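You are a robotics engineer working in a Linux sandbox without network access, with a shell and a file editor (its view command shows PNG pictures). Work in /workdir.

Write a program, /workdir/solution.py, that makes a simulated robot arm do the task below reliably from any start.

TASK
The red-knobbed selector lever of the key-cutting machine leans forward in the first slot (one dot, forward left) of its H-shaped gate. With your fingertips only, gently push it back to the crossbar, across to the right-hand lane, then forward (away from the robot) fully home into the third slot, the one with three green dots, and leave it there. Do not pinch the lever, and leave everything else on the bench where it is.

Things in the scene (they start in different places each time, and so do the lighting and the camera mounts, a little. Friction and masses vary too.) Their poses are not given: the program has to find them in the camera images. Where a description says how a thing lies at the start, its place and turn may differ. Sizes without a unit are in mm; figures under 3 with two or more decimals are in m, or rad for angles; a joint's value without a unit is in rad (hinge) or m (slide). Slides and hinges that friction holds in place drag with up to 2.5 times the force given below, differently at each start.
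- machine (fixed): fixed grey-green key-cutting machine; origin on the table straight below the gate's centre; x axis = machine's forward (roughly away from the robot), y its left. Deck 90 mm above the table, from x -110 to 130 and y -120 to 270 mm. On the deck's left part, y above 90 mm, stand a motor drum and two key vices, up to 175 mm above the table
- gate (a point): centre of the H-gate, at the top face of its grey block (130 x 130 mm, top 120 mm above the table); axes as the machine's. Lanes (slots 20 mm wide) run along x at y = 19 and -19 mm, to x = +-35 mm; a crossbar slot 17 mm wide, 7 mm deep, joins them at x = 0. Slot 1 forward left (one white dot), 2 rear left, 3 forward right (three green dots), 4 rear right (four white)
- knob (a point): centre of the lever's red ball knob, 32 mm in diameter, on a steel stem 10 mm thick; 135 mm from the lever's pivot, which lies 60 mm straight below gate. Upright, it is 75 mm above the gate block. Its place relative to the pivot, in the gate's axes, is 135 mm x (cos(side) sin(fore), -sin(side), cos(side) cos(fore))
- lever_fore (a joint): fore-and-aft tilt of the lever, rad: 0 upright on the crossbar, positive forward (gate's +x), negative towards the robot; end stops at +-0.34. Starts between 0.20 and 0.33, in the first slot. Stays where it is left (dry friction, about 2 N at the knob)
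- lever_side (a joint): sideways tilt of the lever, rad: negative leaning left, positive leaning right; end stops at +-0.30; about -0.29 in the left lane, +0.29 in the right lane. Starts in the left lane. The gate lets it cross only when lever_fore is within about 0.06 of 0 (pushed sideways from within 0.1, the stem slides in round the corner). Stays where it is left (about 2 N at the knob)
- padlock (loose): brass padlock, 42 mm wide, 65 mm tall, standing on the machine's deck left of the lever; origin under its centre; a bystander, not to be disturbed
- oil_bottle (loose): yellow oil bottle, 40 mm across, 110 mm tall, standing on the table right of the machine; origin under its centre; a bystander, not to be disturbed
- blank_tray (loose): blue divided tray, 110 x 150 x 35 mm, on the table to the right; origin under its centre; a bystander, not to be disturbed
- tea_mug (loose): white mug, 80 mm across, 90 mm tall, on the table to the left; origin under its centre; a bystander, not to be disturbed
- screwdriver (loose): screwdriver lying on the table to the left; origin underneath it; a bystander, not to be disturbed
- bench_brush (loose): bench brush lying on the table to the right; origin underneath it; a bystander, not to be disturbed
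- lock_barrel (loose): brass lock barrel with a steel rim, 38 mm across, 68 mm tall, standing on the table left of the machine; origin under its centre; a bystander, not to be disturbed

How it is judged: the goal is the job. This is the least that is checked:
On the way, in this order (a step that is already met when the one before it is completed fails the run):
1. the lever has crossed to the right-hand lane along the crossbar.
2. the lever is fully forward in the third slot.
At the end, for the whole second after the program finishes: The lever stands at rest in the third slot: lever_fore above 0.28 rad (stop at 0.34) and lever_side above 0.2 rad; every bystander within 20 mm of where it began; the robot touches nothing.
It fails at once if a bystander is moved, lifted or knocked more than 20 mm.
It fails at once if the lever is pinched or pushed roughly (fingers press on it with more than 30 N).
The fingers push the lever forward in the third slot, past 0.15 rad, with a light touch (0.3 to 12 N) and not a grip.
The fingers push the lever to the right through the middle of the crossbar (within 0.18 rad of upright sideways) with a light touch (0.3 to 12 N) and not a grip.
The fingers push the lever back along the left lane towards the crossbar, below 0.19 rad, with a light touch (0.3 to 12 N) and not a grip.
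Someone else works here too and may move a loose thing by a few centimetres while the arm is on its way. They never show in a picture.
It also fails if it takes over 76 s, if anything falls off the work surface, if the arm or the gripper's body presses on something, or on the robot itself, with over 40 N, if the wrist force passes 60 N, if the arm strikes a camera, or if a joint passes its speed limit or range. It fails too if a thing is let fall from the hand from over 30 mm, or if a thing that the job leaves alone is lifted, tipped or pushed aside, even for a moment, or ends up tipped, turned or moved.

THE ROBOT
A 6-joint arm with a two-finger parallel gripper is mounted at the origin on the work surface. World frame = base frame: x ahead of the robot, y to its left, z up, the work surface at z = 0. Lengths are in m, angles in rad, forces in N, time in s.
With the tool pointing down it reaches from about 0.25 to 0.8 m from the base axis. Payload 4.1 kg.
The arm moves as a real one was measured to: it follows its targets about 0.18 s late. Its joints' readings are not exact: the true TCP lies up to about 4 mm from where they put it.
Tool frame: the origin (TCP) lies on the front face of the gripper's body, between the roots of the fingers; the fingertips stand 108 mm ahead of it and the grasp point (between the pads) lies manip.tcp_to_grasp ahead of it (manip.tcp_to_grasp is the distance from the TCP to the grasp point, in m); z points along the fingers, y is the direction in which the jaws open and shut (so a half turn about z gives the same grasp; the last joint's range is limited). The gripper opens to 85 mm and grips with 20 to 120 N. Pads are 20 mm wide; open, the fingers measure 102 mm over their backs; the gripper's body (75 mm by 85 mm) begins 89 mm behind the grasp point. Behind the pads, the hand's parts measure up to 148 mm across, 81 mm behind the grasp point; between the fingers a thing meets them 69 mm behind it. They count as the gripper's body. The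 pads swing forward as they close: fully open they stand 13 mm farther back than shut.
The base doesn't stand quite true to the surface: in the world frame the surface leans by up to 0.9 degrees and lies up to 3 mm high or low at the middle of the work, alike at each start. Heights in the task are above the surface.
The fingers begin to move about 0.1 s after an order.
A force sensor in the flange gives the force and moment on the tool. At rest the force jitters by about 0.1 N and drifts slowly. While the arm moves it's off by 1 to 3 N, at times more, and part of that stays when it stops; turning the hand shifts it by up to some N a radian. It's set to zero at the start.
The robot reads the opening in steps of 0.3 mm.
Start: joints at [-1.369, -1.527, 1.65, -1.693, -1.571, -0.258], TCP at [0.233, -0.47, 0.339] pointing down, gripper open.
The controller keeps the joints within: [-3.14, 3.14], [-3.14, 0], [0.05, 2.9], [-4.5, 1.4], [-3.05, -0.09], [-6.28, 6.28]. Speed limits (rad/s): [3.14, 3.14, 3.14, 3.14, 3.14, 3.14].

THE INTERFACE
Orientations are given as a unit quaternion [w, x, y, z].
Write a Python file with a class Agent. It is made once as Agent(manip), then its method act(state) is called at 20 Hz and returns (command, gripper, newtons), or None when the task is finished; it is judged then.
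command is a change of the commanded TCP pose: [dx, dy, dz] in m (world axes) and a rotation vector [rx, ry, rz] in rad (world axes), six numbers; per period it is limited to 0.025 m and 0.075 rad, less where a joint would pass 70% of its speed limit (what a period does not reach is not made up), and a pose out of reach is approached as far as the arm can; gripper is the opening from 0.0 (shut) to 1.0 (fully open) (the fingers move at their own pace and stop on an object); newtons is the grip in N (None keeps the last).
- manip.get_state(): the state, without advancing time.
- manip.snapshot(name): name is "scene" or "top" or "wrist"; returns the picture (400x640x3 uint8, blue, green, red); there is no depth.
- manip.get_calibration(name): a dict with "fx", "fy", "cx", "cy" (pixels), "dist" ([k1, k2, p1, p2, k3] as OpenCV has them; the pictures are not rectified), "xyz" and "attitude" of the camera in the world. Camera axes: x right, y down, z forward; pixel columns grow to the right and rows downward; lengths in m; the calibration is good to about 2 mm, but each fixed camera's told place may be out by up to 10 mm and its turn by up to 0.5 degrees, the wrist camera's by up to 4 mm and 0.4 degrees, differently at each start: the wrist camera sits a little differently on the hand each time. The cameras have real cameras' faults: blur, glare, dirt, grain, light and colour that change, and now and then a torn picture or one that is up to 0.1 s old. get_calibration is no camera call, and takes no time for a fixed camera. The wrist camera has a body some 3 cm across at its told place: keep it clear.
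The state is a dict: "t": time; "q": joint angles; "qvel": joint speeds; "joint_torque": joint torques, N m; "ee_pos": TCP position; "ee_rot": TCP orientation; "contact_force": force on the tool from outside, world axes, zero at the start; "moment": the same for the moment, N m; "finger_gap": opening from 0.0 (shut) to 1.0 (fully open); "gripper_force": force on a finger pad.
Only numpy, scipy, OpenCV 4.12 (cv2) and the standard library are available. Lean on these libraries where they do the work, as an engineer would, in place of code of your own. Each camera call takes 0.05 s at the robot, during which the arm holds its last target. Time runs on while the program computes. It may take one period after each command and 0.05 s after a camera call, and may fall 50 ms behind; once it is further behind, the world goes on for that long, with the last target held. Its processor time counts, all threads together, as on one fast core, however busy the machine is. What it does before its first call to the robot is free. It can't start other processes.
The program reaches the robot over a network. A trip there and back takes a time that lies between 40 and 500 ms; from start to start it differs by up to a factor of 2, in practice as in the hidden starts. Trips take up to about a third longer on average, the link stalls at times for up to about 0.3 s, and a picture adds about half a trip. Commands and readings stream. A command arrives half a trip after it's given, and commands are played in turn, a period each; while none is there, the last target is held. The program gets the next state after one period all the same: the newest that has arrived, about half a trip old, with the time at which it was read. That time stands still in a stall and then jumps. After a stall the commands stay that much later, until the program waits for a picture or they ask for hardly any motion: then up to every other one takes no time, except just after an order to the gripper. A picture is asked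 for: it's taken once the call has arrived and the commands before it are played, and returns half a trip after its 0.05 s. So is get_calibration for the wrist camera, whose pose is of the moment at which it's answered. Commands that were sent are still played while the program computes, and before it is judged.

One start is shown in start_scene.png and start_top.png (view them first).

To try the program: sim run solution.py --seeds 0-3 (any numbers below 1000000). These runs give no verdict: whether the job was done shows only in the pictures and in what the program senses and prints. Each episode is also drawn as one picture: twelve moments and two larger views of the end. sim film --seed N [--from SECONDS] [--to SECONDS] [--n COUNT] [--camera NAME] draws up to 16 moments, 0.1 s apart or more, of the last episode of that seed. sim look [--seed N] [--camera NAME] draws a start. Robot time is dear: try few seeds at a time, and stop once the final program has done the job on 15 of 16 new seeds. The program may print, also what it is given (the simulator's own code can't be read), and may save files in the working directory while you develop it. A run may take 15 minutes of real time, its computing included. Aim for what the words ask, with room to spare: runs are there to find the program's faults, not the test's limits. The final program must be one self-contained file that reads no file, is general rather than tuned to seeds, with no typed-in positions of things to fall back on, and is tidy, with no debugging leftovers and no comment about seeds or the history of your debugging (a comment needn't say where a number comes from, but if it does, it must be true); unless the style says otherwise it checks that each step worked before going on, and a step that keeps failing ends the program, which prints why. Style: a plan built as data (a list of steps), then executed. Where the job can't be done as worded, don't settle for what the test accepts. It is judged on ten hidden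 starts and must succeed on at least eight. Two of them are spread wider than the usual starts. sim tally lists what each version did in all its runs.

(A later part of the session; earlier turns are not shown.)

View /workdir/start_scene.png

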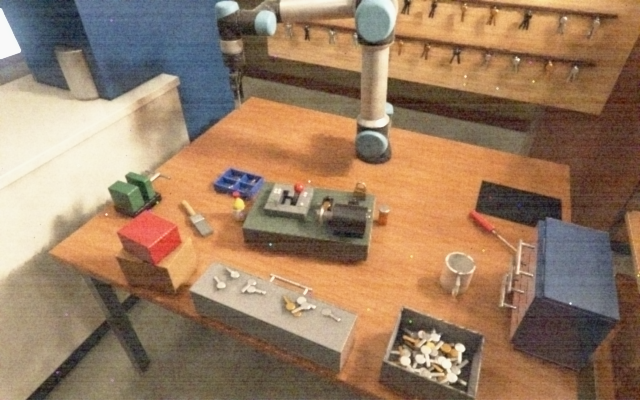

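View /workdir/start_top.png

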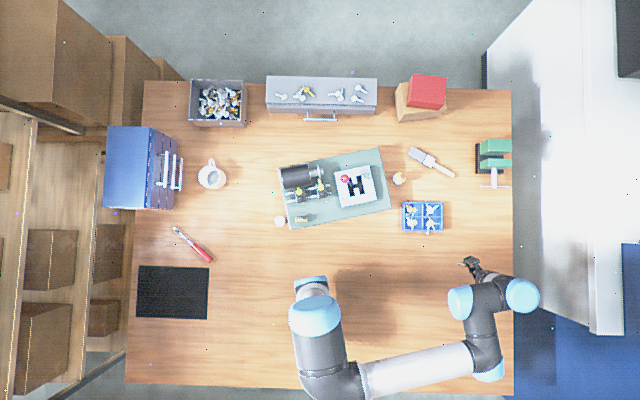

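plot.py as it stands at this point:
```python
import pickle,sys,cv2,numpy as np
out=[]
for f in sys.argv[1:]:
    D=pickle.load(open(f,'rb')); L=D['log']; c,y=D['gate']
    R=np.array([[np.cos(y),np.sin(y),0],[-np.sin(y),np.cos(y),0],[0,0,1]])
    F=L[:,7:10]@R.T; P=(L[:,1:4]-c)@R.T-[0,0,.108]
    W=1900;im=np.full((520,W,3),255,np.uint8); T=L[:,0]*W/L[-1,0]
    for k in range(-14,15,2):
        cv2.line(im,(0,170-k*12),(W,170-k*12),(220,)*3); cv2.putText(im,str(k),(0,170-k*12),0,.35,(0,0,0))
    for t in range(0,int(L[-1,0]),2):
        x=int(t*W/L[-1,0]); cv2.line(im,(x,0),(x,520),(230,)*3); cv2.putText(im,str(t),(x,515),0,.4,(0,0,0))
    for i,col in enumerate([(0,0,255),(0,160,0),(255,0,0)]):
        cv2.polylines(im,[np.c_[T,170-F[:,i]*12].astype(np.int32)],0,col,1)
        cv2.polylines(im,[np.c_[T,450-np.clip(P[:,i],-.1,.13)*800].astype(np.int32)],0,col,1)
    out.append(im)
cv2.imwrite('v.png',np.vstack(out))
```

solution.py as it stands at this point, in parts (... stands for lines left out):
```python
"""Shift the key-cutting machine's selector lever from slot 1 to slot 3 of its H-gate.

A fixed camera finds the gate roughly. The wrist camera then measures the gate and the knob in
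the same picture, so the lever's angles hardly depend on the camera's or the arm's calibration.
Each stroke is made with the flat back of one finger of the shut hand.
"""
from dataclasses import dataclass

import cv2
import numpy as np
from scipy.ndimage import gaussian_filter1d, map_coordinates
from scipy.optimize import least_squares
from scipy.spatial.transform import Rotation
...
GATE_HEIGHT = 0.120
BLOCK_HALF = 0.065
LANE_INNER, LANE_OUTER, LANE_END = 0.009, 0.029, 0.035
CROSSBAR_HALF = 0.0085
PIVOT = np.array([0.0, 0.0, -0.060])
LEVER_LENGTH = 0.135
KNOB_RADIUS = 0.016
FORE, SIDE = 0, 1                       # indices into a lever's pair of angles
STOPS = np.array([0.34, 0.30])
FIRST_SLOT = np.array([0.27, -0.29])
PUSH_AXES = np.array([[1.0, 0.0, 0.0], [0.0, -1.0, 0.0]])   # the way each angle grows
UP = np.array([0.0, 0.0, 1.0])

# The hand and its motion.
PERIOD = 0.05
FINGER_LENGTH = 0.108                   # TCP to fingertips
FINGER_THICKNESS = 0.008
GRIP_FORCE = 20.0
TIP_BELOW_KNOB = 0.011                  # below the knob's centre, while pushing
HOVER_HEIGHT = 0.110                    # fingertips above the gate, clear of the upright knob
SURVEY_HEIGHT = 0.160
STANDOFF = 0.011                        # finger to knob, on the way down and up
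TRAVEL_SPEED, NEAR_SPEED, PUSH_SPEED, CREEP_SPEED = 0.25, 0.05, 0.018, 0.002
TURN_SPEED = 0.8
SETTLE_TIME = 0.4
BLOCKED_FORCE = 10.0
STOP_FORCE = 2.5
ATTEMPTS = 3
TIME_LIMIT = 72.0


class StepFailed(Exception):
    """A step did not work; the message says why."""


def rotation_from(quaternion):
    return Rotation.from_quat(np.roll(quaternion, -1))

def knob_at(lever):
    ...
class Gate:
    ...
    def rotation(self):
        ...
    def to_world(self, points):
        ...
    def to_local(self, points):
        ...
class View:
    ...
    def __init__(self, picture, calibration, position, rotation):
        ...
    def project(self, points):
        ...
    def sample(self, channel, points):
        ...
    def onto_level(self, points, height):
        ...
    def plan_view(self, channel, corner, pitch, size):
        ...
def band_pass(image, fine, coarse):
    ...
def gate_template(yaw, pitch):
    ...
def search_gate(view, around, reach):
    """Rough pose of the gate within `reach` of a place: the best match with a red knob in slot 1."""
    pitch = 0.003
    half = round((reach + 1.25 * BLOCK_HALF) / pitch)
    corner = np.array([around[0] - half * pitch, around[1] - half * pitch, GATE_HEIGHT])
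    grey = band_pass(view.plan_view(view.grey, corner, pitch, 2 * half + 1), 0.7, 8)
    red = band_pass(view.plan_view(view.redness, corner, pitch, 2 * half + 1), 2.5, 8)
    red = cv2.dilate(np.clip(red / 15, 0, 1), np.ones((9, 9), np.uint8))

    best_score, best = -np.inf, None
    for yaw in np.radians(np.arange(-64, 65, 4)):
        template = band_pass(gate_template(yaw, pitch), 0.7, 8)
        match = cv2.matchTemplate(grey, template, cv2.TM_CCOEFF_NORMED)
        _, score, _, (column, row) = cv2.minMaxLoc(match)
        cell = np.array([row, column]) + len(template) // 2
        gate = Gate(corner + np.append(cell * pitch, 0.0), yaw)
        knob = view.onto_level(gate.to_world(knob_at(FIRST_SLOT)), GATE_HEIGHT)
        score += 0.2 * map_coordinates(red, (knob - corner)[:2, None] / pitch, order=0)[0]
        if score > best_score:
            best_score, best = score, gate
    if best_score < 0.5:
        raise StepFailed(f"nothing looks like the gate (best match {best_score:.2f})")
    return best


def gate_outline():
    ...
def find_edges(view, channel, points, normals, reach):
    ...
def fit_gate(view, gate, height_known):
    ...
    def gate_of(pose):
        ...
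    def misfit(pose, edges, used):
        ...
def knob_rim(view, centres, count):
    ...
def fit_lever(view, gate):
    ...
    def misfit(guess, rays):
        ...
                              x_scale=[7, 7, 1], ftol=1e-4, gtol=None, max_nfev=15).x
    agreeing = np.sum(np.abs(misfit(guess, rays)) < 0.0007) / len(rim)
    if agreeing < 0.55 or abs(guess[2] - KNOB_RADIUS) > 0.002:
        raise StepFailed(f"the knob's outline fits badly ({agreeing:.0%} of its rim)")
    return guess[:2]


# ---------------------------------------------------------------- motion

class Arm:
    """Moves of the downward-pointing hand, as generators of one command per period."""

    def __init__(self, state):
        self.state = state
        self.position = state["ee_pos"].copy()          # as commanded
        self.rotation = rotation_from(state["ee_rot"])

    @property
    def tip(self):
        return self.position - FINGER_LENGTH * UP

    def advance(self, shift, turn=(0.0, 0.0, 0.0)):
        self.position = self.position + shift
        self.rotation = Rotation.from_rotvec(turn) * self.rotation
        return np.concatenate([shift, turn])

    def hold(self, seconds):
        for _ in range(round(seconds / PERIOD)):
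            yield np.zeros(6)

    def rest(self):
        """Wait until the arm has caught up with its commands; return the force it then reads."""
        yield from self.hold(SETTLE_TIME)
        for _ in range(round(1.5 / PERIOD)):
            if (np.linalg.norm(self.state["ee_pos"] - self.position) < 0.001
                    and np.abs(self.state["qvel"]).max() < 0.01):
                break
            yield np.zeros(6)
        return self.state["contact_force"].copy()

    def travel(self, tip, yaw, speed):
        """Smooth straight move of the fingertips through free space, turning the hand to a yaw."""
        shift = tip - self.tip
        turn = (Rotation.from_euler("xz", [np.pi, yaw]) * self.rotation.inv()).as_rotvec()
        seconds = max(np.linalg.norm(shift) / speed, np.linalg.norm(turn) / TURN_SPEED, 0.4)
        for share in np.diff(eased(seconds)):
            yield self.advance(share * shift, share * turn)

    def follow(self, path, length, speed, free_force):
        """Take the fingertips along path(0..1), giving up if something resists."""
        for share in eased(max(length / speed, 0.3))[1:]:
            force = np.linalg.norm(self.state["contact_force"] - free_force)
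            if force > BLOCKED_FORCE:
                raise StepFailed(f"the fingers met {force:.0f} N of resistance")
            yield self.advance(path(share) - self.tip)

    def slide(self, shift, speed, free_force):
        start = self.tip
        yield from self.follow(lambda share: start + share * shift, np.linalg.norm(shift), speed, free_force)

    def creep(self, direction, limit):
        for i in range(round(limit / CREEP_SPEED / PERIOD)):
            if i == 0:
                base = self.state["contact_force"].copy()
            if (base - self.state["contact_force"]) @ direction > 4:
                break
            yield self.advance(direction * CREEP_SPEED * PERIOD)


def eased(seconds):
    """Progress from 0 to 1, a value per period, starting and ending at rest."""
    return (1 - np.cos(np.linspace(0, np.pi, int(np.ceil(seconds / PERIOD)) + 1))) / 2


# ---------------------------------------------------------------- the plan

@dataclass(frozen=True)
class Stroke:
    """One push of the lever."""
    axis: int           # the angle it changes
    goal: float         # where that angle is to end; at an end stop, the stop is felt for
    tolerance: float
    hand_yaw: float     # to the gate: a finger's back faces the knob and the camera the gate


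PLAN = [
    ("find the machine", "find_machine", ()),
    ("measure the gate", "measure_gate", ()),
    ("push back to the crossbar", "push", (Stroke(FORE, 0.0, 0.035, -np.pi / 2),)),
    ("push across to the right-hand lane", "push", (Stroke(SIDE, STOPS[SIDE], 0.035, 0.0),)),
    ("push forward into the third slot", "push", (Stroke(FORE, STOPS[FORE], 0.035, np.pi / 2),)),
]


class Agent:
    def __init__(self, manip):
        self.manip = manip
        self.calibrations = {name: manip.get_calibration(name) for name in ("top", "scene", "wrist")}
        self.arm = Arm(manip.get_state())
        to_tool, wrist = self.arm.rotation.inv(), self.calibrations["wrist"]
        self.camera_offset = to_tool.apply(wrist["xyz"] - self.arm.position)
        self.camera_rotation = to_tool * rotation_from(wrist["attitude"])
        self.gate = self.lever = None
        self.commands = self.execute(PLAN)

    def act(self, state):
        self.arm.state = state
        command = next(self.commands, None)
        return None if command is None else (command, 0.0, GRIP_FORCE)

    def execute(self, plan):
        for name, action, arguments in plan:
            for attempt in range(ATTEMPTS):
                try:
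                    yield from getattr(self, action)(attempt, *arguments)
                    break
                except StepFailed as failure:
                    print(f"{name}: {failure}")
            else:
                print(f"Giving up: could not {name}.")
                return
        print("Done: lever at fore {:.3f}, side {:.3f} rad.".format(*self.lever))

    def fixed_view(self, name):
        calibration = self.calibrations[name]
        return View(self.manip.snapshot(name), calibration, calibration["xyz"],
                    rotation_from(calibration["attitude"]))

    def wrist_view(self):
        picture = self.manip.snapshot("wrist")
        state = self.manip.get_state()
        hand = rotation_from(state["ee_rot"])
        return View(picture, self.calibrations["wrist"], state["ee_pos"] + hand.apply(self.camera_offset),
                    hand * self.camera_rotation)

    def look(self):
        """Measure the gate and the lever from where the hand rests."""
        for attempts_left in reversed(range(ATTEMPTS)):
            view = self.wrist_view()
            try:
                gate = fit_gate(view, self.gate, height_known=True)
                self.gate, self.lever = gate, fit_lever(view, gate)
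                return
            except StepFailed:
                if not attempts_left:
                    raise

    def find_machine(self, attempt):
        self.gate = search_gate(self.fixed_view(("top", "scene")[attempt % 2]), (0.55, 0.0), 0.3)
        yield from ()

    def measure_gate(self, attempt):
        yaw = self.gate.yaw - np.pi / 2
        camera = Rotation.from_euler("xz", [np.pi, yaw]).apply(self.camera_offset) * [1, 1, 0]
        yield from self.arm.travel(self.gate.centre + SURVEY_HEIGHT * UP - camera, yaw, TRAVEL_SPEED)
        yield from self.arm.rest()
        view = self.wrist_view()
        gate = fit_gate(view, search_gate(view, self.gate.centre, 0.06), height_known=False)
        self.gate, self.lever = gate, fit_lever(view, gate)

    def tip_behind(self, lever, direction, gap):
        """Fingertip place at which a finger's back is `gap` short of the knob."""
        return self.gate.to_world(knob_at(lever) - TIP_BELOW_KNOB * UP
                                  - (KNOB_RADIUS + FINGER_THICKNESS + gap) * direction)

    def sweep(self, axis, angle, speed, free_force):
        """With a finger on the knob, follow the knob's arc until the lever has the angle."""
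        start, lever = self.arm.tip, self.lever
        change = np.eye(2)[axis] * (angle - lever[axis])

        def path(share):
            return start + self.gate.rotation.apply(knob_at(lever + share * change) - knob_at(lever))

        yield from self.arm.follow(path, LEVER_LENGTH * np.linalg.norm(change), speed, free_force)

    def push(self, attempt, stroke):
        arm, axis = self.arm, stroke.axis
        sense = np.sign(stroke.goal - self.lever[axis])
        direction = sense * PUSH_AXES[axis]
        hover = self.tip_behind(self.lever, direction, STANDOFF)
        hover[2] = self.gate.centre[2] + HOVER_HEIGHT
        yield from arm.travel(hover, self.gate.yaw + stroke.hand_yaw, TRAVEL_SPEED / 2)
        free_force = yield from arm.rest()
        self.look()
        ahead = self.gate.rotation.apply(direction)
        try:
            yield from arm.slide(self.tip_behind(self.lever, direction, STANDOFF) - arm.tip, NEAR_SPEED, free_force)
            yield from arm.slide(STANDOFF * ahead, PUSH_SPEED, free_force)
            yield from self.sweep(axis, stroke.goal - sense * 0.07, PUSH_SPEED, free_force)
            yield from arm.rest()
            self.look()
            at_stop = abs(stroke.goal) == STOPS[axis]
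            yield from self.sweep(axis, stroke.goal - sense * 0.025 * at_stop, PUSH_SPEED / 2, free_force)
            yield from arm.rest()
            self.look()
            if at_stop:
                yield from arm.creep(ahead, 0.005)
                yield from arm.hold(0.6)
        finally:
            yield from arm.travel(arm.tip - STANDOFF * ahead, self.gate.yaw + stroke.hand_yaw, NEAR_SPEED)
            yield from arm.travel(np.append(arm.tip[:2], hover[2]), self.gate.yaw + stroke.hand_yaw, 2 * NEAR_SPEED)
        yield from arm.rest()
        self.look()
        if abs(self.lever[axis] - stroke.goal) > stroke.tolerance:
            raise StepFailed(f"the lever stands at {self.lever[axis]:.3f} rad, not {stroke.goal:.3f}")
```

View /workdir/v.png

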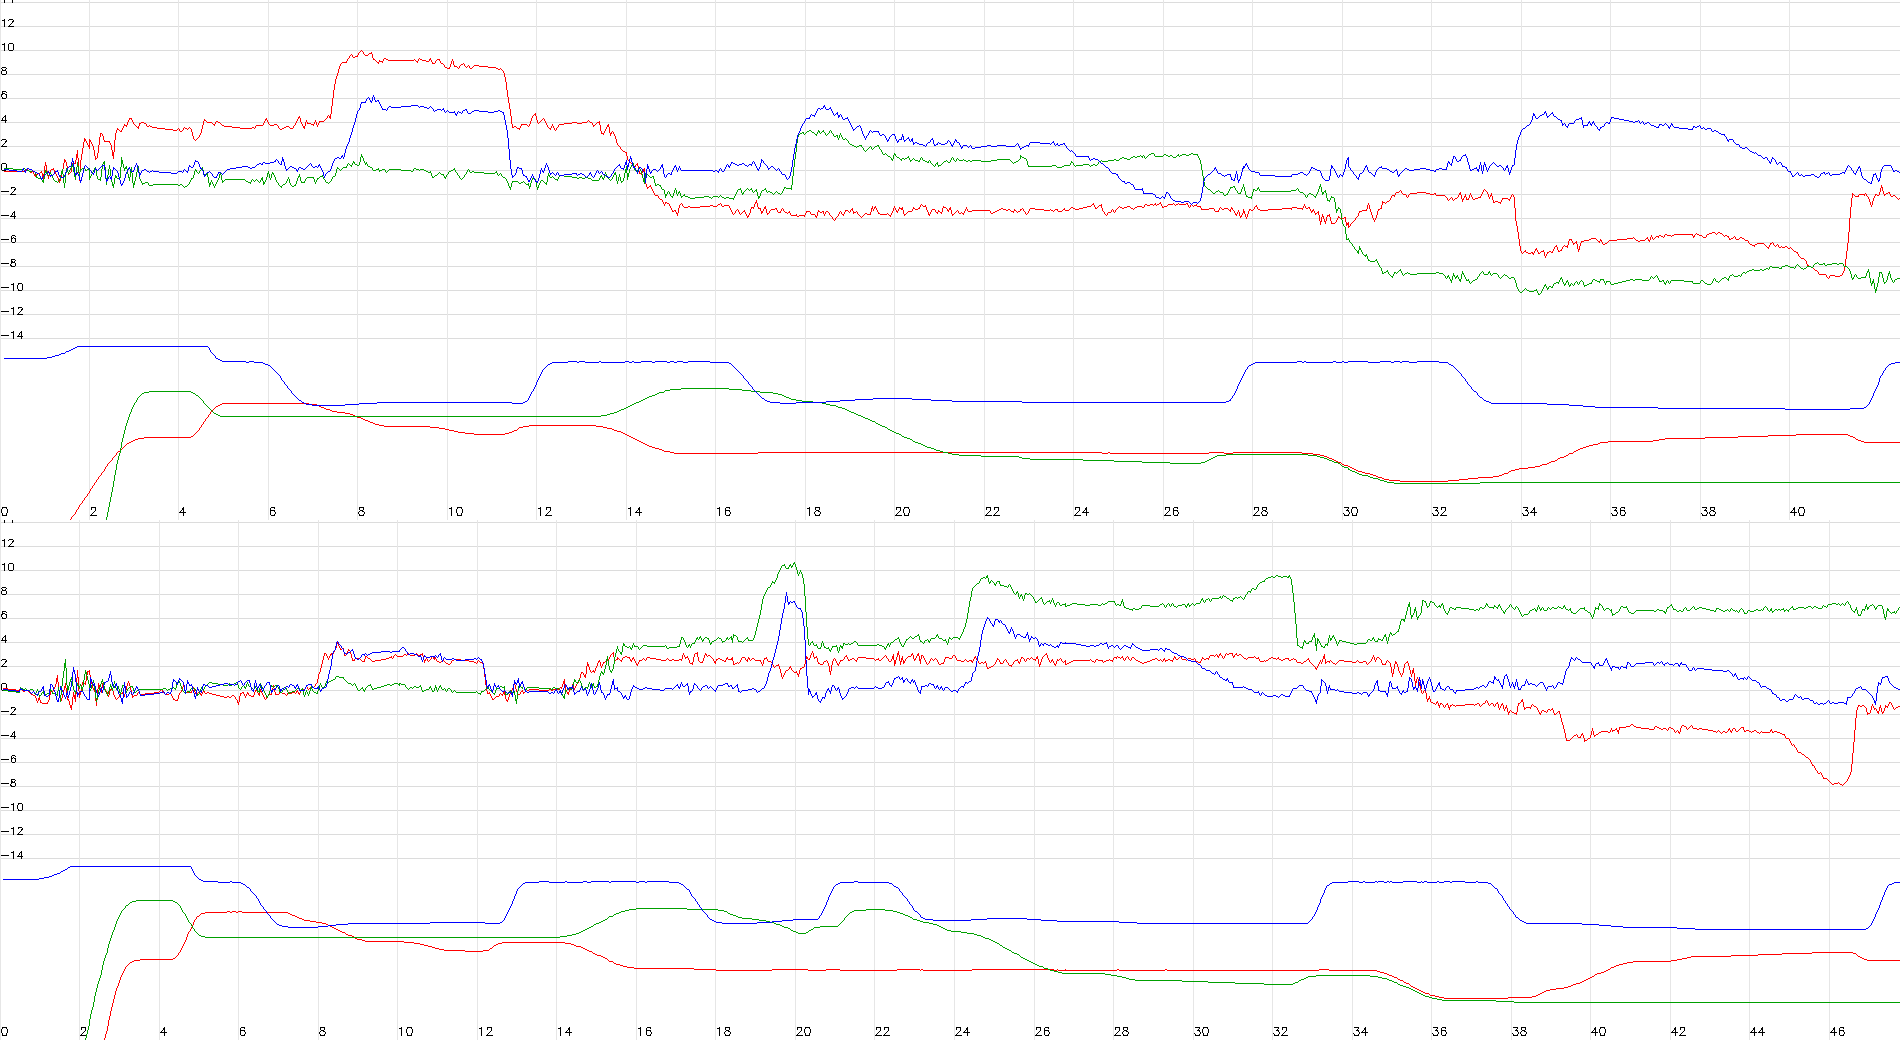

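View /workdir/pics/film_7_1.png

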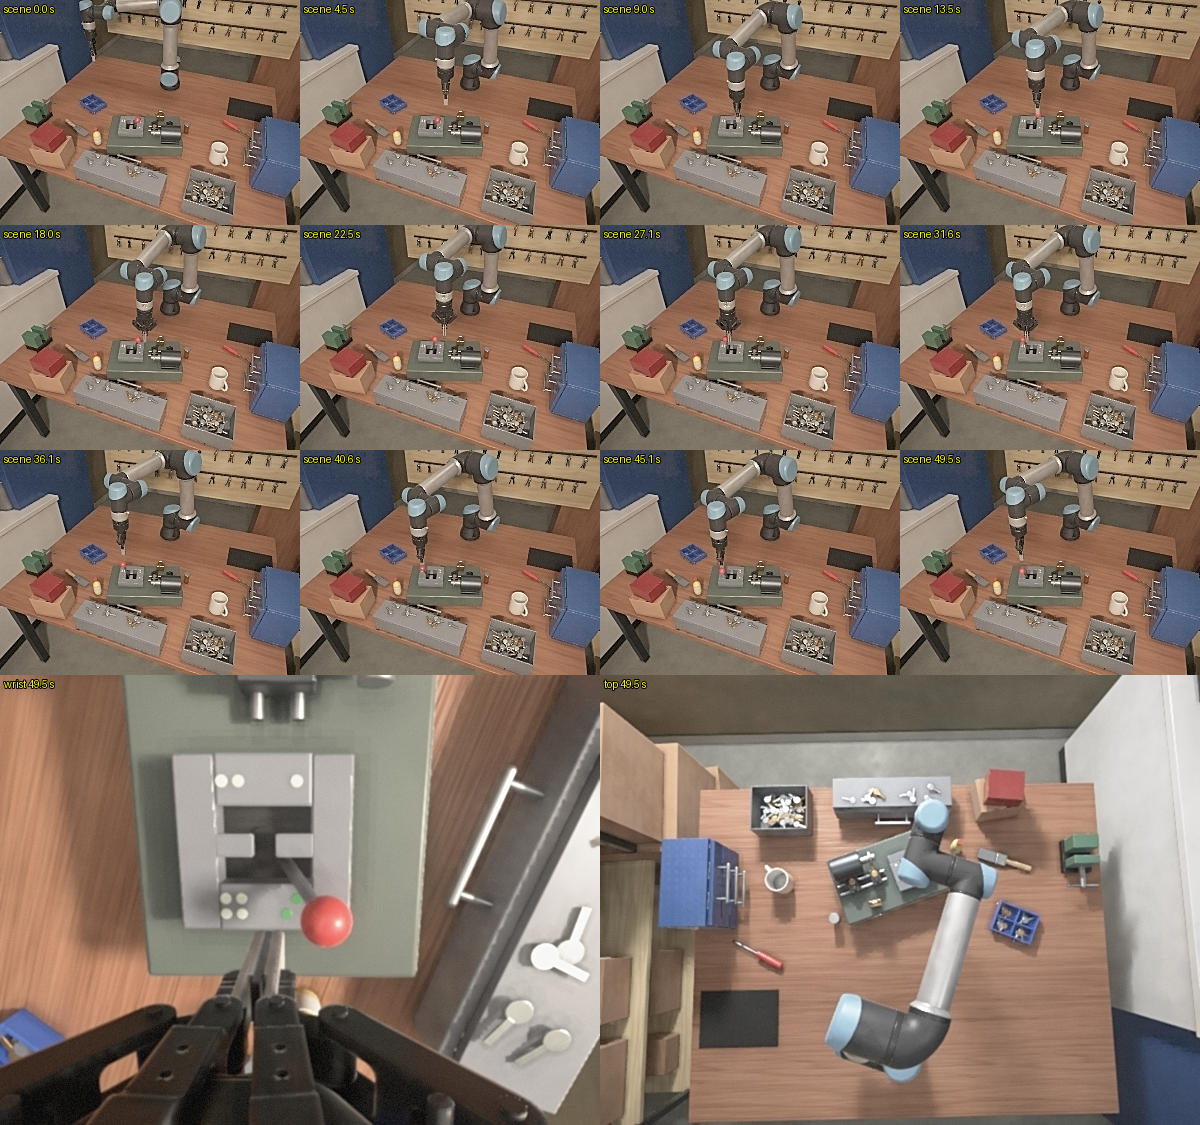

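```bash
cd /workdir; python3 - <<'E'
s=open('solution.py').read()
a=s.index('# The hand and its motion.'); b=s.index('class StepFailed')
s=s[:a]+'''# The hand and its motion, in m, rad, s and N.
PERIOD = 0.05
WORKSPACE_CENTRE, WORKSPACE_HALF = (0.525, 0.0), 0.35       # the bench in front of the arm
FINGER_LENGTH = 0.108                   # TCP to fingertips
FINGER_THICKNESS = 0.008
GRIP_FORCE = 20.0
TIP_BELOW_KNOB = 0.009                  # below the knob's centre, at the end of a stroke
HOVER_HEIGHT = 0.110                    # fingertips above the gate, clear of the upright knob
SURVEY_HEIGHT = 0.160
RETRY_RISE = 0.030                      # each retry looks from higher up, which shifts the glare
STANDOFF = 0.011                        # finger to knob, on the way down and up
FAR_SPEED, HOVER_SPEED, NEAR_SPEED, PUSH_SPEED, CREEP_SPEED = 0.25, 0.12, 0.05, 0.016, 0.002
TURN_SPEED = 0.8
RAMP_TIME = 0.3
SETTLE_TIME = 0.4
BLIND_MARGIN = 0.06                     # a stroke pauses for a picture this far short of its aim
AIM_TOLERANCE = 0.012
CREEP_LIMIT = 0.007
STOP_FORCE = 2.0                        # rise over the lever's drag that tells of the end stop
BLOCKED_FORCE = 11.0
ATTEMPTS = 3


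'''+s[b:]
s=s.replace('if best_score < 0.5:','if best_score < 0.65:')
a=s.index('# ---------------------------------------------------------------- motion')
s=s[:a]+'''# ---------------------------------------------------------------- motion

def progress(seconds):
    """Shares from 0 to 1, one per period: a steady pace for `seconds`, eased at both ends."""
    pace = np.convolve(np.ones(int(seconds / PERIOD) + 1), np.hanning(round(RAMP_TIME / PERIOD) + 2)[1:-1])
    return np.cumsum(pace) / pace.sum()


def pointing_down(yaw):
    return Rotation.from_euler("xz", [np.pi, yaw])


class Arm:
    """Moves of the downward-pointing hand, as generators of one command per period."""

    def __init__(self, state):
        self.state = state
        self.position = state["ee_pos"].copy()          # as commanded
        self.rotation = rotation_from(state["ee_rot"])
        self.forces = deque([state["contact_force"]], maxlen=4)
        self.free_force = np.zeros(3)                   # the sensor's reading out of contact

    def sense(self, state):
        self.state = state
        self.forces.append(state["contact_force"])

    @property
    def force(self):
        return np.mean(self.forces, axis=0) - self.free_force

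    @property
    def tip(self):
        return self.position - FINGER_LENGTH * UP

    def tare(self):
        self.free_force = np.mean(self.forces, axis=0)

    def advance(self, shift, turn=(0.0, 0.0, 0.0)):
        self.position = self.position + shift
        self.rotation = Rotation.from_rotvec(turn) * self.rotation
        return np.concatenate([shift, turn])

    def rest(self):
        """Wait until the arm has caught up with its commands and stands still."""
        for waited in np.arange(0.0, 2.5, PERIOD):
            lag = np.linalg.norm(self.state["ee_pos"] - self.position)
            if waited >= SETTLE_TIME and lag < 0.002 and np.abs(self.state["qvel"]).max() < 0.01:
                return
            yield np.zeros(6)
        raise StepFailed(f"the arm does not settle ({lag * 1000:.0f} mm from its target)")

    def travel(self, tip, speed, yaw=None):
        """Straight move of the fingertips through free space, turning the hand if given a yaw."""
        shift = tip - self.tip
        turn = np.zeros(3) if yaw is None else (pointing_down(yaw) * self.rotation.inv()).as_rotvec()
        seconds = max(np.linalg.norm(shift) / speed, np.linalg.norm(turn) / TURN_SPEED)
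        for share in np.diff(progress(seconds), prepend=0.0):
            yield self.advance(share * shift, share * turn)

    def follow(self, path, seconds):
        """Shift the fingertips by path(0..1), giving up if something resists."""
        start = self.tip
        for share in progress(seconds):
            resistance = np.linalg.norm(self.force)
            if resistance > BLOCKED_FORCE:
                raise StepFailed(f"the fingers met {resistance:.0f} N of resistance")
            yield self.advance(start + path(share) - self.tip)

    def slide(self, shift, speed):
        yield from self.follow(lambda share: share * shift, np.linalg.norm(shift) / speed)

    def creep(self, direction):
        """Keep pushing, slowly, until the resistance rises."""
        drag = -self.force @ direction
        for _ in range(round(CREEP_LIMIT / CREEP_SPEED / PERIOD)):
            if -self.force @ direction > drag + STOP_FORCE:
                return
            yield self.advance(direction * CREEP_SPEED * PERIOD)


# ---------------------------------------------------------------- the plan

@dataclass(frozen=True)
class Stroke:
    """One push of the lever along a slot of the gate."""
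    axis: int                   # the angle it changes
    aim: float                  # where the camera guides that angle to
    result: tuple               # range in which that angle must end
    slot: tuple                 # range in which the other angle must lie beforehand
    hand_yaw: float             # to the gate: a finger's back faces the knob, the camera the gate
    to_stop: bool = False       # from the aim, feel on to the end stop


LEFT_LANE, RIGHT_LANE, CROSSBAR, HOME = (-0.36, -0.20), (0.24, 0.36), (-0.06, 0.06), (0.315, 0.40)

PLAN = [
    ("find the machine", "find_machine", ()),
    ("measure the gate", "measure_gate", ()),
    ("push back to the crossbar", "push",
     (Stroke(FORE, aim=0.0, result=(-0.03, 0.03), slot=LEFT_LANE, hand_yaw=-np.pi / 2),)),
    ("push across to the right-hand lane", "push",
     (Stroke(SIDE, aim=0.297, result=(0.275, 0.36), slot=CROSSBAR, hand_yaw=0.0),)),
    ("push forward into the third slot", "push",
     (Stroke(FORE, aim=0.32, result=HOME, slot=RIGHT_LANE, hand_yaw=np.pi / 2, to_stop=True),)),
    ("confirm the third slot", "confirm", (HOME, RIGHT_LANE)),
]


def within(value, limits):
    return limits[0] <= value <= limits[1]


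class Agent:
    def __init__(self, manip):
        self.manip = manip
        self.calibrations = {name: manip.get_calibration(name) for name in ("top", "scene", "wrist")}
        self.arm = Arm(manip.get_state())
        to_tool, wrist = self.arm.rotation.inv(), self.calibrations["wrist"]
        self.camera_offset = to_tool.apply(wrist["xyz"] - self.arm.position)
        self.camera_rotation = to_tool * rotation_from(wrist["attitude"])
        self.gate = self.lever = None
        self.way_out = None             # while the fingers are down by the knob: the shift off it
        self.commands = self.execute(PLAN)

    def act(self, state):
        self.arm.sense(state)
        command = next(self.commands, None)
        return None if command is None else (command, 0.0, GRIP_FORCE)

    def execute(self, plan):
        for name, action, arguments in plan:
            for attempt in range(ATTEMPTS):
                try:
                    yield from getattr(self, action)(attempt, *arguments)
                    break
                except StepFailed as failure:
                    print(f"{name}, attempt {attempt + 1}: {failure}")
                    yield from self.withdraw()
            else:
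                print(f"Giving up: could not {name}.")
                return
        print("Done: lever at fore {:.3f}, side {:.3f} rad.".format(*self.lever))

    # Looking

    def fixed_view(self, name):
        calibration = self.calibrations[name]
        return View(self.manip.snapshot(name), calibration, calibration["xyz"],
                    rotation_from(calibration["attitude"]))

    def wrist_view(self):
        picture = self.manip.snapshot("wrist")
        state = self.manip.get_state()
        hand = rotation_from(state["ee_rot"])
        return View(picture, self.calibrations["wrist"], state["ee_pos"] + hand.apply(self.camera_offset),
                    hand * self.camera_rotation)

    def look(self, hand_turned=False):
        """Come to rest and measure the gate and the lever.

        The camera's mounting error turns with the hand, so only while the hand has not turned
        may the gate's last pose stand in for one that glare hides.
        """
        yield from self.arm.rest()
        for last_try in (False, False, True):
            view = self.wrist_view()
            try:
                gate = self.gate if last_try and not hand_turned else fit_gate(view, self.gate, height_known=True)
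                self.gate, self.lever = gate, fit_lever(view, gate)
                return
            except StepFailed:
                if last_try:
                    raise

    # Moving by the lever

    def tip_behind(self, stroke, ahead):
        """Where the fingertips start a stroke: off the knob, and low enough to roll up with it."""
        depth = TIP_BELOW_KNOB + KNOB_RADIUS * abs(stroke.aim - self.lever[stroke.axis])
        return (self.gate.to_world(knob_at(self.lever)) - depth * UP
                - (KNOB_RADIUS + FINGER_THICKNESS + STANDOFF) * ahead)

    def heading(self, stroke):
        """Sign of the change that the stroke still has to make, and its direction in the world."""
        sense = 1.0 if stroke.aim >= self.lever[stroke.axis] else -1.0
        return sense, self.gate.rotation.apply(sense * PUSH_AXES[stroke.axis])

    def above(self, point, height):
        return np.append(point[:2], self.gate.centre[2] + height)

    def sweep(self, axis, angle):
        """Tilt the lever by an angle. The finger rises with the ball's turning side so as not to rub."""
        change = angle * np.eye(2)[axis]

        def path(share):
            arc = knob_at(self.lever + share * change) - knob_at(self.lever)
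            return self.gate.rotation.apply(arc) + share * abs(angle) * KNOB_RADIUS * UP

        yield from self.arm.follow(path, LEVER_LENGTH * abs(angle) / PUSH_SPEED)

    def withdraw(self):
        """If the fingers are down, back them off the knob and lift them clear."""
        if self.way_out is not None:
            yield from self.arm.travel(self.arm.tip + self.way_out, NEAR_SPEED)
            yield from self.arm.travel(self.above(self.arm.tip, HOVER_HEIGHT), HOVER_SPEED)
            self.way_out = None

    # Steps

    def find_machine(self, attempt):
        yield from self.arm.rest()
        view = self.fixed_view(("top", "scene")[attempt % 2])
        self.gate = search_gate(view, WORKSPACE_CENTRE, WORKSPACE_HALF)

    def measure_gate(self, attempt):
        """Fit the gate's whole pose, its height included, with the wrist camera straight above it."""
        yaw = self.gate.yaw - np.pi / 2
        place = self.gate.centre - pointing_down(yaw).apply(self.camera_offset)
        yield from self.arm.travel(self.above(place, SURVEY_HEIGHT + attempt * RETRY_RISE), FAR_SPEED, yaw)
        yield from self.arm.rest()
        view = self.wrist_view()
        self.gate = search_gate(view, self.gate.centre, 0.08)
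        gate = fit_gate(view, self.gate, height_known=False)
        self.gate, self.lever = gate, fit_lever(view, gate)

    def push(self, attempt, stroke):
        arm, axis = self.arm, stroke.axis
        start = self.tip_behind(stroke, self.heading(stroke)[1])
        yield from arm.travel(self.above(start, HOVER_HEIGHT + attempt * RETRY_RISE), HOVER_SPEED,
                              self.gate.yaw + stroke.hand_yaw)
        yield from self.look(hand_turned=True)
        if within(self.lever[axis], stroke.result):
            return
        if not within(self.lever[1 - axis], stroke.slot):
            raise StepFailed(f"the lever is not in line with the slot (angles {self.lever.round(3)})")

        sense, ahead = self.heading(stroke)
        start = self.tip_behind(stroke, ahead)
        arm.tare()
        yield from arm.travel(self.above(start, HOVER_HEIGHT), HOVER_SPEED)
        self.way_out = np.zeros(3)
        yield from arm.slide(start - arm.tip, NEAR_SPEED)
        self.way_out = -STANDOFF * ahead
        yield from arm.slide(STANDOFF * ahead, PUSH_SPEED)

        # Just where the finger meets the knob is uncertain, so stop short and finish by sight.
        for margin in (BLIND_MARGIN, 0.0, 0.0, 0.0):
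            to_go = sense * (stroke.aim - self.lever[axis]) - margin
            if to_go > AIM_TOLERANCE:
                yield from self.sweep(axis, sense * to_go)
            elif not margin:
                break
            yield from self.look()
        if stroke.to_stop:
            yield from arm.creep(ahead)

        yield from self.withdraw()
        yield from self.look()
        if not within(self.lever[axis], stroke.result):
            raise StepFailed(f"the lever came to rest at {self.lever[axis]:.3f} rad, outside {stroke.result}")

    def confirm(self, attempt, fore, side):
        yield from self.arm.travel(self.above(self.arm.tip, SURVEY_HEIGHT + attempt * RETRY_RISE), HOVER_SPEED)
        yield from self.look()
        if not (within(self.lever[FORE], fore) and within(self.lever[SIDE], side)):
            raise StepFailed(f"the lever stands at {self.lever.round(3)} rad")
'''
s=s.replace('from dataclasses','from collections import deque\nfrom dataclasses').replace('STOPS = np.array([0.34, 0.30])\n','')
open('solution.py','w').write(s)
E
mkdir -p old; mv data/r_* old/; cat solution.py devtail.py > dev.py; sim run dev.py --seeds 1-3;python3 plot.py data/r_*
```

View /workdir/v.png

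```text
seed 1: ran (48.98 s, 0.13 s of it while the program computed)
  peaks (forces smoothed over 0.04 s; joint_speed as a share of its limit): {'wrist_N': 4.66, 'joint_speed': 0.26}
  printed:
       t 4.3 gate [ 0.6125 -0.0385  0.1175] 0.341 lever [ 0.276 -0.288] tip-knob [-26.7  43.7  98. ]
       t 6.2 gate [ 0.6122 -0.0388  0.1175] 0.34 lever [ 0.273 -0.293] tip-knob [35.8 -0.5 45.6]
       t 11.8 gate [ 0.6122 -0.0387  0.1175] 0.34 lever [ 0.075 -0.295] tip-knob [21.9 -0.3 -9.8]
       t 13.4 gate [ 0.6122 -0.0386  0.1175] 0.341 lever [ 0.    -0.295] tip-knob [21.9 -0.5 -8.5]
       t 15.4 gate [ 0.6123 -0.0386  0.1175] 0.341 lever [ 0.    -0.294] tip-knob [32.8 -0.3 40.8]
       t 18.7 gate [ 0.6106 -0.0398  0.1175] 0.339 lever [-0.001 -0.288] tip-knob [ 2.  36.5 40.5]
       t 26.8 gate [ 0.6105 -0.0394  0.1175] 0.341 lever [-0.006  0.218] tip-knob [  0.6  21.  -10.5]
       t 28.6 gate [ 0.6104 -0.0394  0.1175] 0.341 lever [-0.005  0.297] tip-knob [ 0.6 21.1 -9.3]
       t 30.7 gate [ 0.6102 -0.0393  0.1175] 0.339 lever [-0.002  0.299] tip-knob [ 0.4 32.1 41. ]
       t 33.9 gate [ 0.6112 -0.0412  0.1175] 0.341 lever [0.003 0.3  ] tip-knob [-36.1   2.3  41. ]
       t 39.8 gate [ 0.6112 -0.0412  0.1175] 0.34 lever [0.249 0.302] tip-knob [-22.5   0.3 -10.2]
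       t 41.4 gate [ 0.6111 -0.0412  0.1175] 0.34 lever [0.319 0.303] tip-knob [-22.5   0.3  -9.1]
       t 45.6 gate [ 0.6111 -0.0415  0.1175] 0.34 lever [0.336 0.3  ] tip-knob [-31.3   0.3  48.2]
       t 47.2 gate [ 0.6111 -0.0416  0.1175] 0.34 lever [0.335 0.299] tip-knob [-31.1   0.2  98.2]
    Done: lever at fore 0.335, side 0.299 rad.
    data/r_1799214565_6110.pkl
seed 2: ran (46.26 s, 0.16 s of it while the program computed)
  peaks (forces smoothed over 0.04 s; joint_speed as a share of its limit): {'wrist_N': 6.07, 'joint_speed': 0.26}
  printed:
       t 4.3 gate [0.5568 0.0244 0.1172] -0.077 lever [ 0.287 -0.284] tip-knob [-9.6 30.7 98.5]
       t 6.0 gate [0.5571 0.0244 0.1172] -0.078 lever [ 0.284 -0.288] tip-knob [35.  -0.5 45.7]
       t 11.4 gate [0.5572 0.0243 0.1172] -0.077 lever [ 0.052 -0.289] tip-knob [ 25.1  -0.1 -10. ]
       t 12.8 gate [0.5572 0.0243 0.1172] -0.077 lever [ 0.   -0.29] tip-knob [25.  -0.2 -9.1]
       t 14.7 gate [0.557  0.0245 0.1172] -0.078 lever [ 0.    -0.288] tip-knob [36.2 -0.  40.6]
       t 17.8 gate [0.5579 0.0189 0.1172] -0.079 lever [-0.008 -0.285] tip-knob [-0.4 40.8 40.5]
       t 25.9 gate [0.5582 0.0193 0.1172] -0.078 lever [-0.006  0.247] tip-knob [-0.5 24.9 -9.6]
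       t 27.2 gate [0.558  0.0192 0.1172] -0.077 lever [-0.005  0.296] tip-knob [-0.5 25.  -8.9]
       t 29.1 gate [0.5581 0.0192 0.1172] -0.078 lever [-0.005  0.298] tip-knob [-0.5 36.1 40.9]
       t 32.4 gate [0.5631 0.0198 0.1172] -0.078 lever [-0.002  0.302] tip-knob [-40.4  -0.4  41.1]
       t 38.2 gate [0.5631 0.02   0.1172] -0.079 lever [0.266 0.303] tip-knob [-24.7  -0.1  -9.7]
       t 39.6 gate [0.5631 0.02   0.1172] -0.079 lever [0.321 0.302] tip-knob [-24.7  -0.2  -8.9]
       t 43.1 gate [0.5632 0.0198 0.1172] -0.078 lever [0.334 0.302] tip-knob [-34.2  -0.   48.2]
       t 44.6 gate [0.5633 0.0198 0.1172] -0.078 lever [0.334 0.302] tip-knob [-34.3   0.   98.2]
    Done: lever at fore 0.334, side 0.302 rad.
    data/r_1799214565_5633.pkl
seed 3: ran (47.39 s, 0.18 s of it while the program computed)
  peaks (forces smoothed over 0.04 s; joint_speed as a share of its limit): {'wrist_N': 6.95, 'joint_speed': 0.27}
  printed:
       t 4.0 gate [0.4569 0.0149 0.1183] 0.35 lever [ 0.281 -0.287] tip-knob [-21.6  23.3  97.3]
       t 5.8 gate [0.4569 0.0149 0.1183] 0.349 lever [ 0.276 -0.289] tip-knob [35.6 -0.1 45.5]
       t 11.3 gate [0.4567 0.0148 0.1183] 0.35 lever [ 0.06  -0.289] tip-knob [24.3 -0.1 -9.9]
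       t 12.8 gate [0.4567 0.0146 0.1183] 0.35 lever [-0.   -0.29] tip-knob [24.3 -0.1 -8.9]
       t 14.8 gate [0.4568 0.0148 0.1183] 0.349 lever [-0.001 -0.29 ] tip-knob [35.3 -0.1 40.6]
       t 18.1 gate [0.4596 0.0147 0.1183] 0.348 lever [-0.001 -0.281] tip-knob [-2.7 37.2 40.3]
       t 26.1 gate [0.4593 0.0147 0.1183] 0.345 lever [-0.001  0.234] tip-knob [  0.2  23.5 -10. ]
       t 27.6 gate [0.4593 0.0144 0.1183] 0.349 lever [-0.001  0.297] tip-knob [ 0.3 23.7 -9. ]
       t 29.6 gate [0.4592 0.0147 0.1183] 0.349 lever [-0.001  0.297] tip-knob [ 0.3 34.5 40.9]
       t 32.8 gate [0.4592 0.0173 0.1183] 0.349 lever [0.005 0.298] tip-knob [-36.6  -2.3  41. ]
       t 38.6 gate [0.4595 0.0176 0.1183] 0.349 lever [0.26 0.3 ] tip-knob [-24.4   0.1  -9.9]
       t 40.1 gate [0.4596 0.0174 0.1183] 0.349 lever [0.32  0.299] tip-knob [-24.5   0.1  -9. ]
       t 44.2 gate [0.4594 0.0171 0.1183] 0.35 lever [0.337 0.299] tip-knob [-33.4   0.3  48.2]
       t 45.7 gate [0.4593 0.017  0.1183] 0.349 lever [0.337 0.298] tip-knob [-33.1   0.3  98.2]
    Done: lever at fore 0.337, side 0.298 rad.
    data/r_1799214564_4592.pkl
seed 1 drawn, picture: /workdir/pics/film_10_1.png
seed 2 drawn, picture: /workdir/pics/film_10_2.png
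seed 3 drawn, picture: /workdir/pics/film_10_3.png
3 run
```

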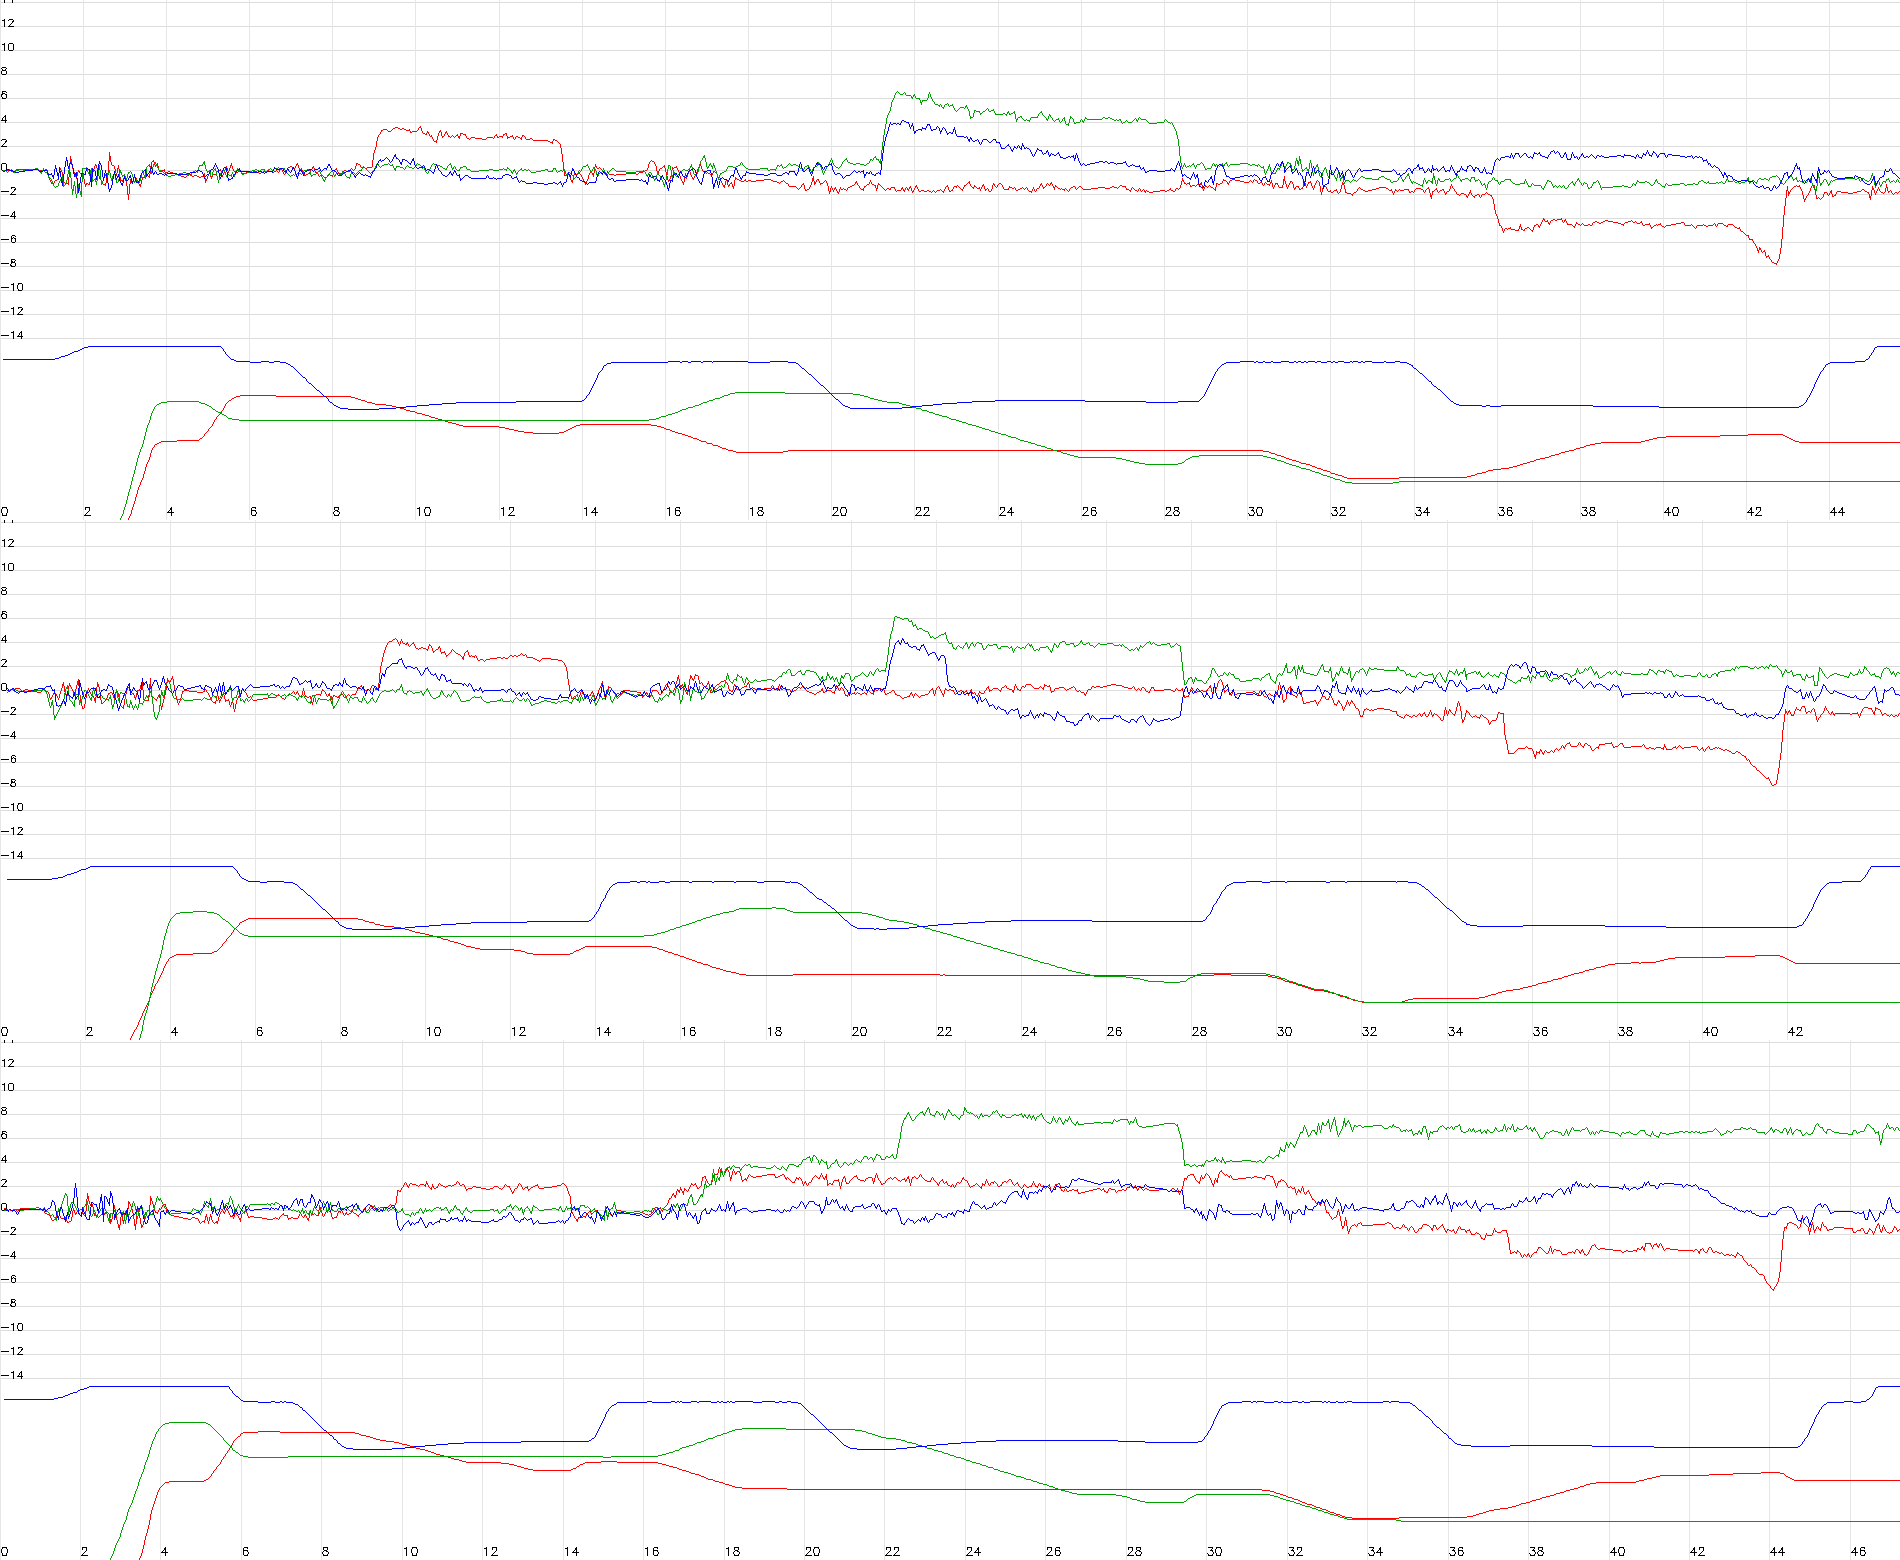

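```bash
cd /workdir; python3 - <<'E'
s=open('solution.py').read()
a=s.index('    def tip_behind'); b=s.index('    def above')
s=s[:a]+'''    def run_up(self, stroke):
        """How a stroke begins, from the lever as last seen.

        Returns the sign of the change to make, its direction in the world, the lever angles at
        which the finger joins the knob's arc, and where the fingertips come down.
        """
        sense = 1.0 if stroke.aim >= self.lever[stroke.axis] else -1.0
        ahead = self.gate.rotation.apply(sense * PUSH_AXES[stroke.axis])
        joining = self.lever - sense * LEAD_IN * np.eye(2)[stroke.axis]
        depth = TIP_BELOW_KNOB + KNOB_RADIUS * abs(stroke.aim - joining[stroke.axis])
        landing = (self.gate.to_world(knob_at(joining)) - depth * UP
                   - (KNOB_RADIUS + FINGER_THICKNESS + STANDOFF) * ahead)
        return sense, ahead, joining, landing

'''+s[b:]
s=s.replace('''def sweep(self, axis, angle):
        """Tilt the lever by an angle. The finger rises with the ball's turning side so as not to rub."""''','''def sweep(self, lever, axis, angle):
        """Follow the knob's arc through an angle, rising with the turning ball so as not to rub on it."""''')
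s=s.replace("knob_at(self.lever + share * change) - knob_at(self.lever)","knob_at(lever + share * change) - knob_at(lever)")
s=s.replace('''        start = self.tip_behind(stroke, self.heading(stroke)[1])
        yield from arm.travel(self.above(start, HOVER''','''        *_, landing = self.run_up(stroke)
        yield from arm.travel(self.above(landing, HOVER''')
a=s.index('        sense, ahead = self.heading'); b=s.index('        if stroke.to_stop')
s=s[:a]+'''        sense, ahead, lever, landing = self.run_up(stroke)
        arm.tare()
        yield from arm.travel(self.above(landing, HOVER_HEIGHT), HOVER_SPEED)
        self.way_out = np.zeros(3)
        yield from arm.slide(landing - arm.tip, NEAR_SPEED)
        self.way_out = -BACK_OFF * ahead
        yield from arm.slide(STANDOFF * ahead, PUSH_SPEED)

        # Just where the finger meets the knob is uncertain, so stop short and finish by sight.
        for margin in (BLIND_MARGIN, 0.0, 0.0, 0.0):
            to_go = sense * (stroke.aim - lever[axis]) - margin
            if to_go > AIM_TOLERANCE:
                yield from self.sweep(lever, axis, sense * to_go)
                yield from self.look()
                lever = self.lever
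'''+s[b:]
s=s.replace('''STANDOFF = 0.011                        # finger to knob, on the way down and up
''','''LEAD_IN = 0.03                          # the finger joins the knob's arc this angle before the knob
STANDOFF = 0.007                        # and comes down this much farther off
BACK_OFF = 0.011                        # finger to knob on the way up
''')
open('solution.py','w').write(s)
E
cat > stress.py <<'E'
import pickle,glob,collections
from solution import *
rng=np.random.default_rng(0)
def glare(im,c):
    y,x=np.mgrid[:400,:640]; c=c+rng.normal(0,70,2)
    return im+170*np.exp(-((x-c[0])**2+(y-c[1])**2)/2/110**2)[...,None]*[1.1,1,.9]
def tear(im,c):
    r=int(c[1]+rng.uniform(-80,80)); im=im.copy(); im[r:]=np.roll(im[r:],rng.choice([-12,-5,5,12]),1); return im
F=dict(none=lambda i,c:i,bright=lambda i,c:i*1.6,dark=lambda i,c:i*.35+rng.normal(0,7,i.shape),noise=lambda i,c:i+rng.normal(0,22,i.shape),
 blur=lambda i,c:cv2.GaussianBlur(i,(0,0),2.2),warm=lambda i,c:i*[.75,1,1.25],cool=lambda i,c:i*[1.25,1,.78],magenta=lambda i,c:i*[1.12,.9,1.12],glare=glare,tear=tear)
res=collections.defaultdict(list); top=collections.defaultdict(list)
for f in sorted(glob.glob('data/r_*')+glob.glob('old/r_*')):
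    D=pickle.load(open(f,'rb'))
    for i,p,q,gc,gy,k in D['views']:
        ref=None
        for n,fn in F.items():
            im=D['pics'][i][1]; g=Gate(gc,gy); v=View(im,D['cal']['wrist'],p,Rotation.from_quat(q))
            v=View(np.clip(fn(im.astype(float),v.project(gc)),0,255).astype(np.uint8),D['cal']['wrist'],p,Rotation.from_quat(q))
            try:
                g=fit_gate(v,g,**k); l=fit_lever(v,g)
                if ref is None: ref=l
                res[n].append(np.abs(l-ref).max())
            except StepFailed as e: res[n].append(-1 if 'gate' in str(e) else -2)
for n,r in res.items():
    r=np.array(r); print(n,len(r),'gatefail',(r==-1).sum(),'knobfail',(r==-2).sum(),'err',np.percentile(r[r>=0],[50,90,100]).round(3))
for f in sorted(glob.glob('data/p1_*')):
    for name,im,c,st in pickle.load(open(f,'rb'))[:2]:
        ref=None
        for n,fn in F.items():
            mk=lambda im:View(im,c,c['xyz'],rotation_from(c['attitude']))
            try:
                g=search_gate(mk(np.clip(fn(im.astype(float),np.array([330.,190])),0,255).astype(np.uint8)),WORKSPACE_CENTRE,WORKSPACE_HALF)
                ref=ref or g; top[name,n].append(int(1000*np.linalg.norm(g.centre-ref.centre)))
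            except StepFailed as e: top[name,n].append(str(e)[-5:-1])
for k,v in top.items(): print(k,v)
E
python3 stress.py
```

```text
none 69 gatefail 0 knobfail 0 err [0. 0. 0.]
bright 69 gatefail 7 knobfail 2 err [0.003 0.006 0.012]
dark 69 gatefail 0 knobfail 0 err [0.001 0.003 0.004]
noise 69 gatefail 0 knobfail 0 err [0.001 0.003 0.004]
blur 69 gatefail 0 knobfail 0 err [0.001 0.003 0.007]
warm 69 gatefail 0 knobfail 0 err [0.001 0.002 0.003]
cool 69 gatefail 0 knobfail 2 err [0.001 0.001 0.006]
magenta 69 gatefail 0 knobfail 0 err [0.001 0.002 0.01 ]
glare 69 gatefail 4 knobfail 7 err [0.002 0.005 0.009]
tear 69 gatefail 5 knobfail 2 err [0.016 0.062 0.079]
('top', 'none') [0, 0, 0, 0]
('top', 'bright') [0, 0, 0, 0]
('top', 'dark') [0, 0, 0, 0]
('top', 'noise') [0, 0, 0, 0]
('top', 'blur') [0, 0, 3, 3]
('top', 'warm') [0, 0, 0, 0]
('top', 'cool') [0, 0, 0, 0]
('top', 'magenta') [0, 0, 0, 0]
('top', 'glare') [0, 0, 0, 0]
('top', 'tear') [0, 42, 0, 0]
('scene', 'none') [0, 0, 0, 0]
('scene', 'bright') [0, 0, 3, 0]
('scene', 'dark') [0, 0, 4, 0]
('scene', 'noise') [0, 0, 4, 0]
('scene', 'blur') [0, 0, 6, 2]
('scene', 'warm') [0, 0, 0, 0]
('scene', 'cool') [0, 0, 0, 0]
('scene', 'magenta') [0, 0, 0, 0]
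('scene', 'glare') [6, 0, 0, '0.64']
('scene', 'tear') [15, 38, 33, 0]
```

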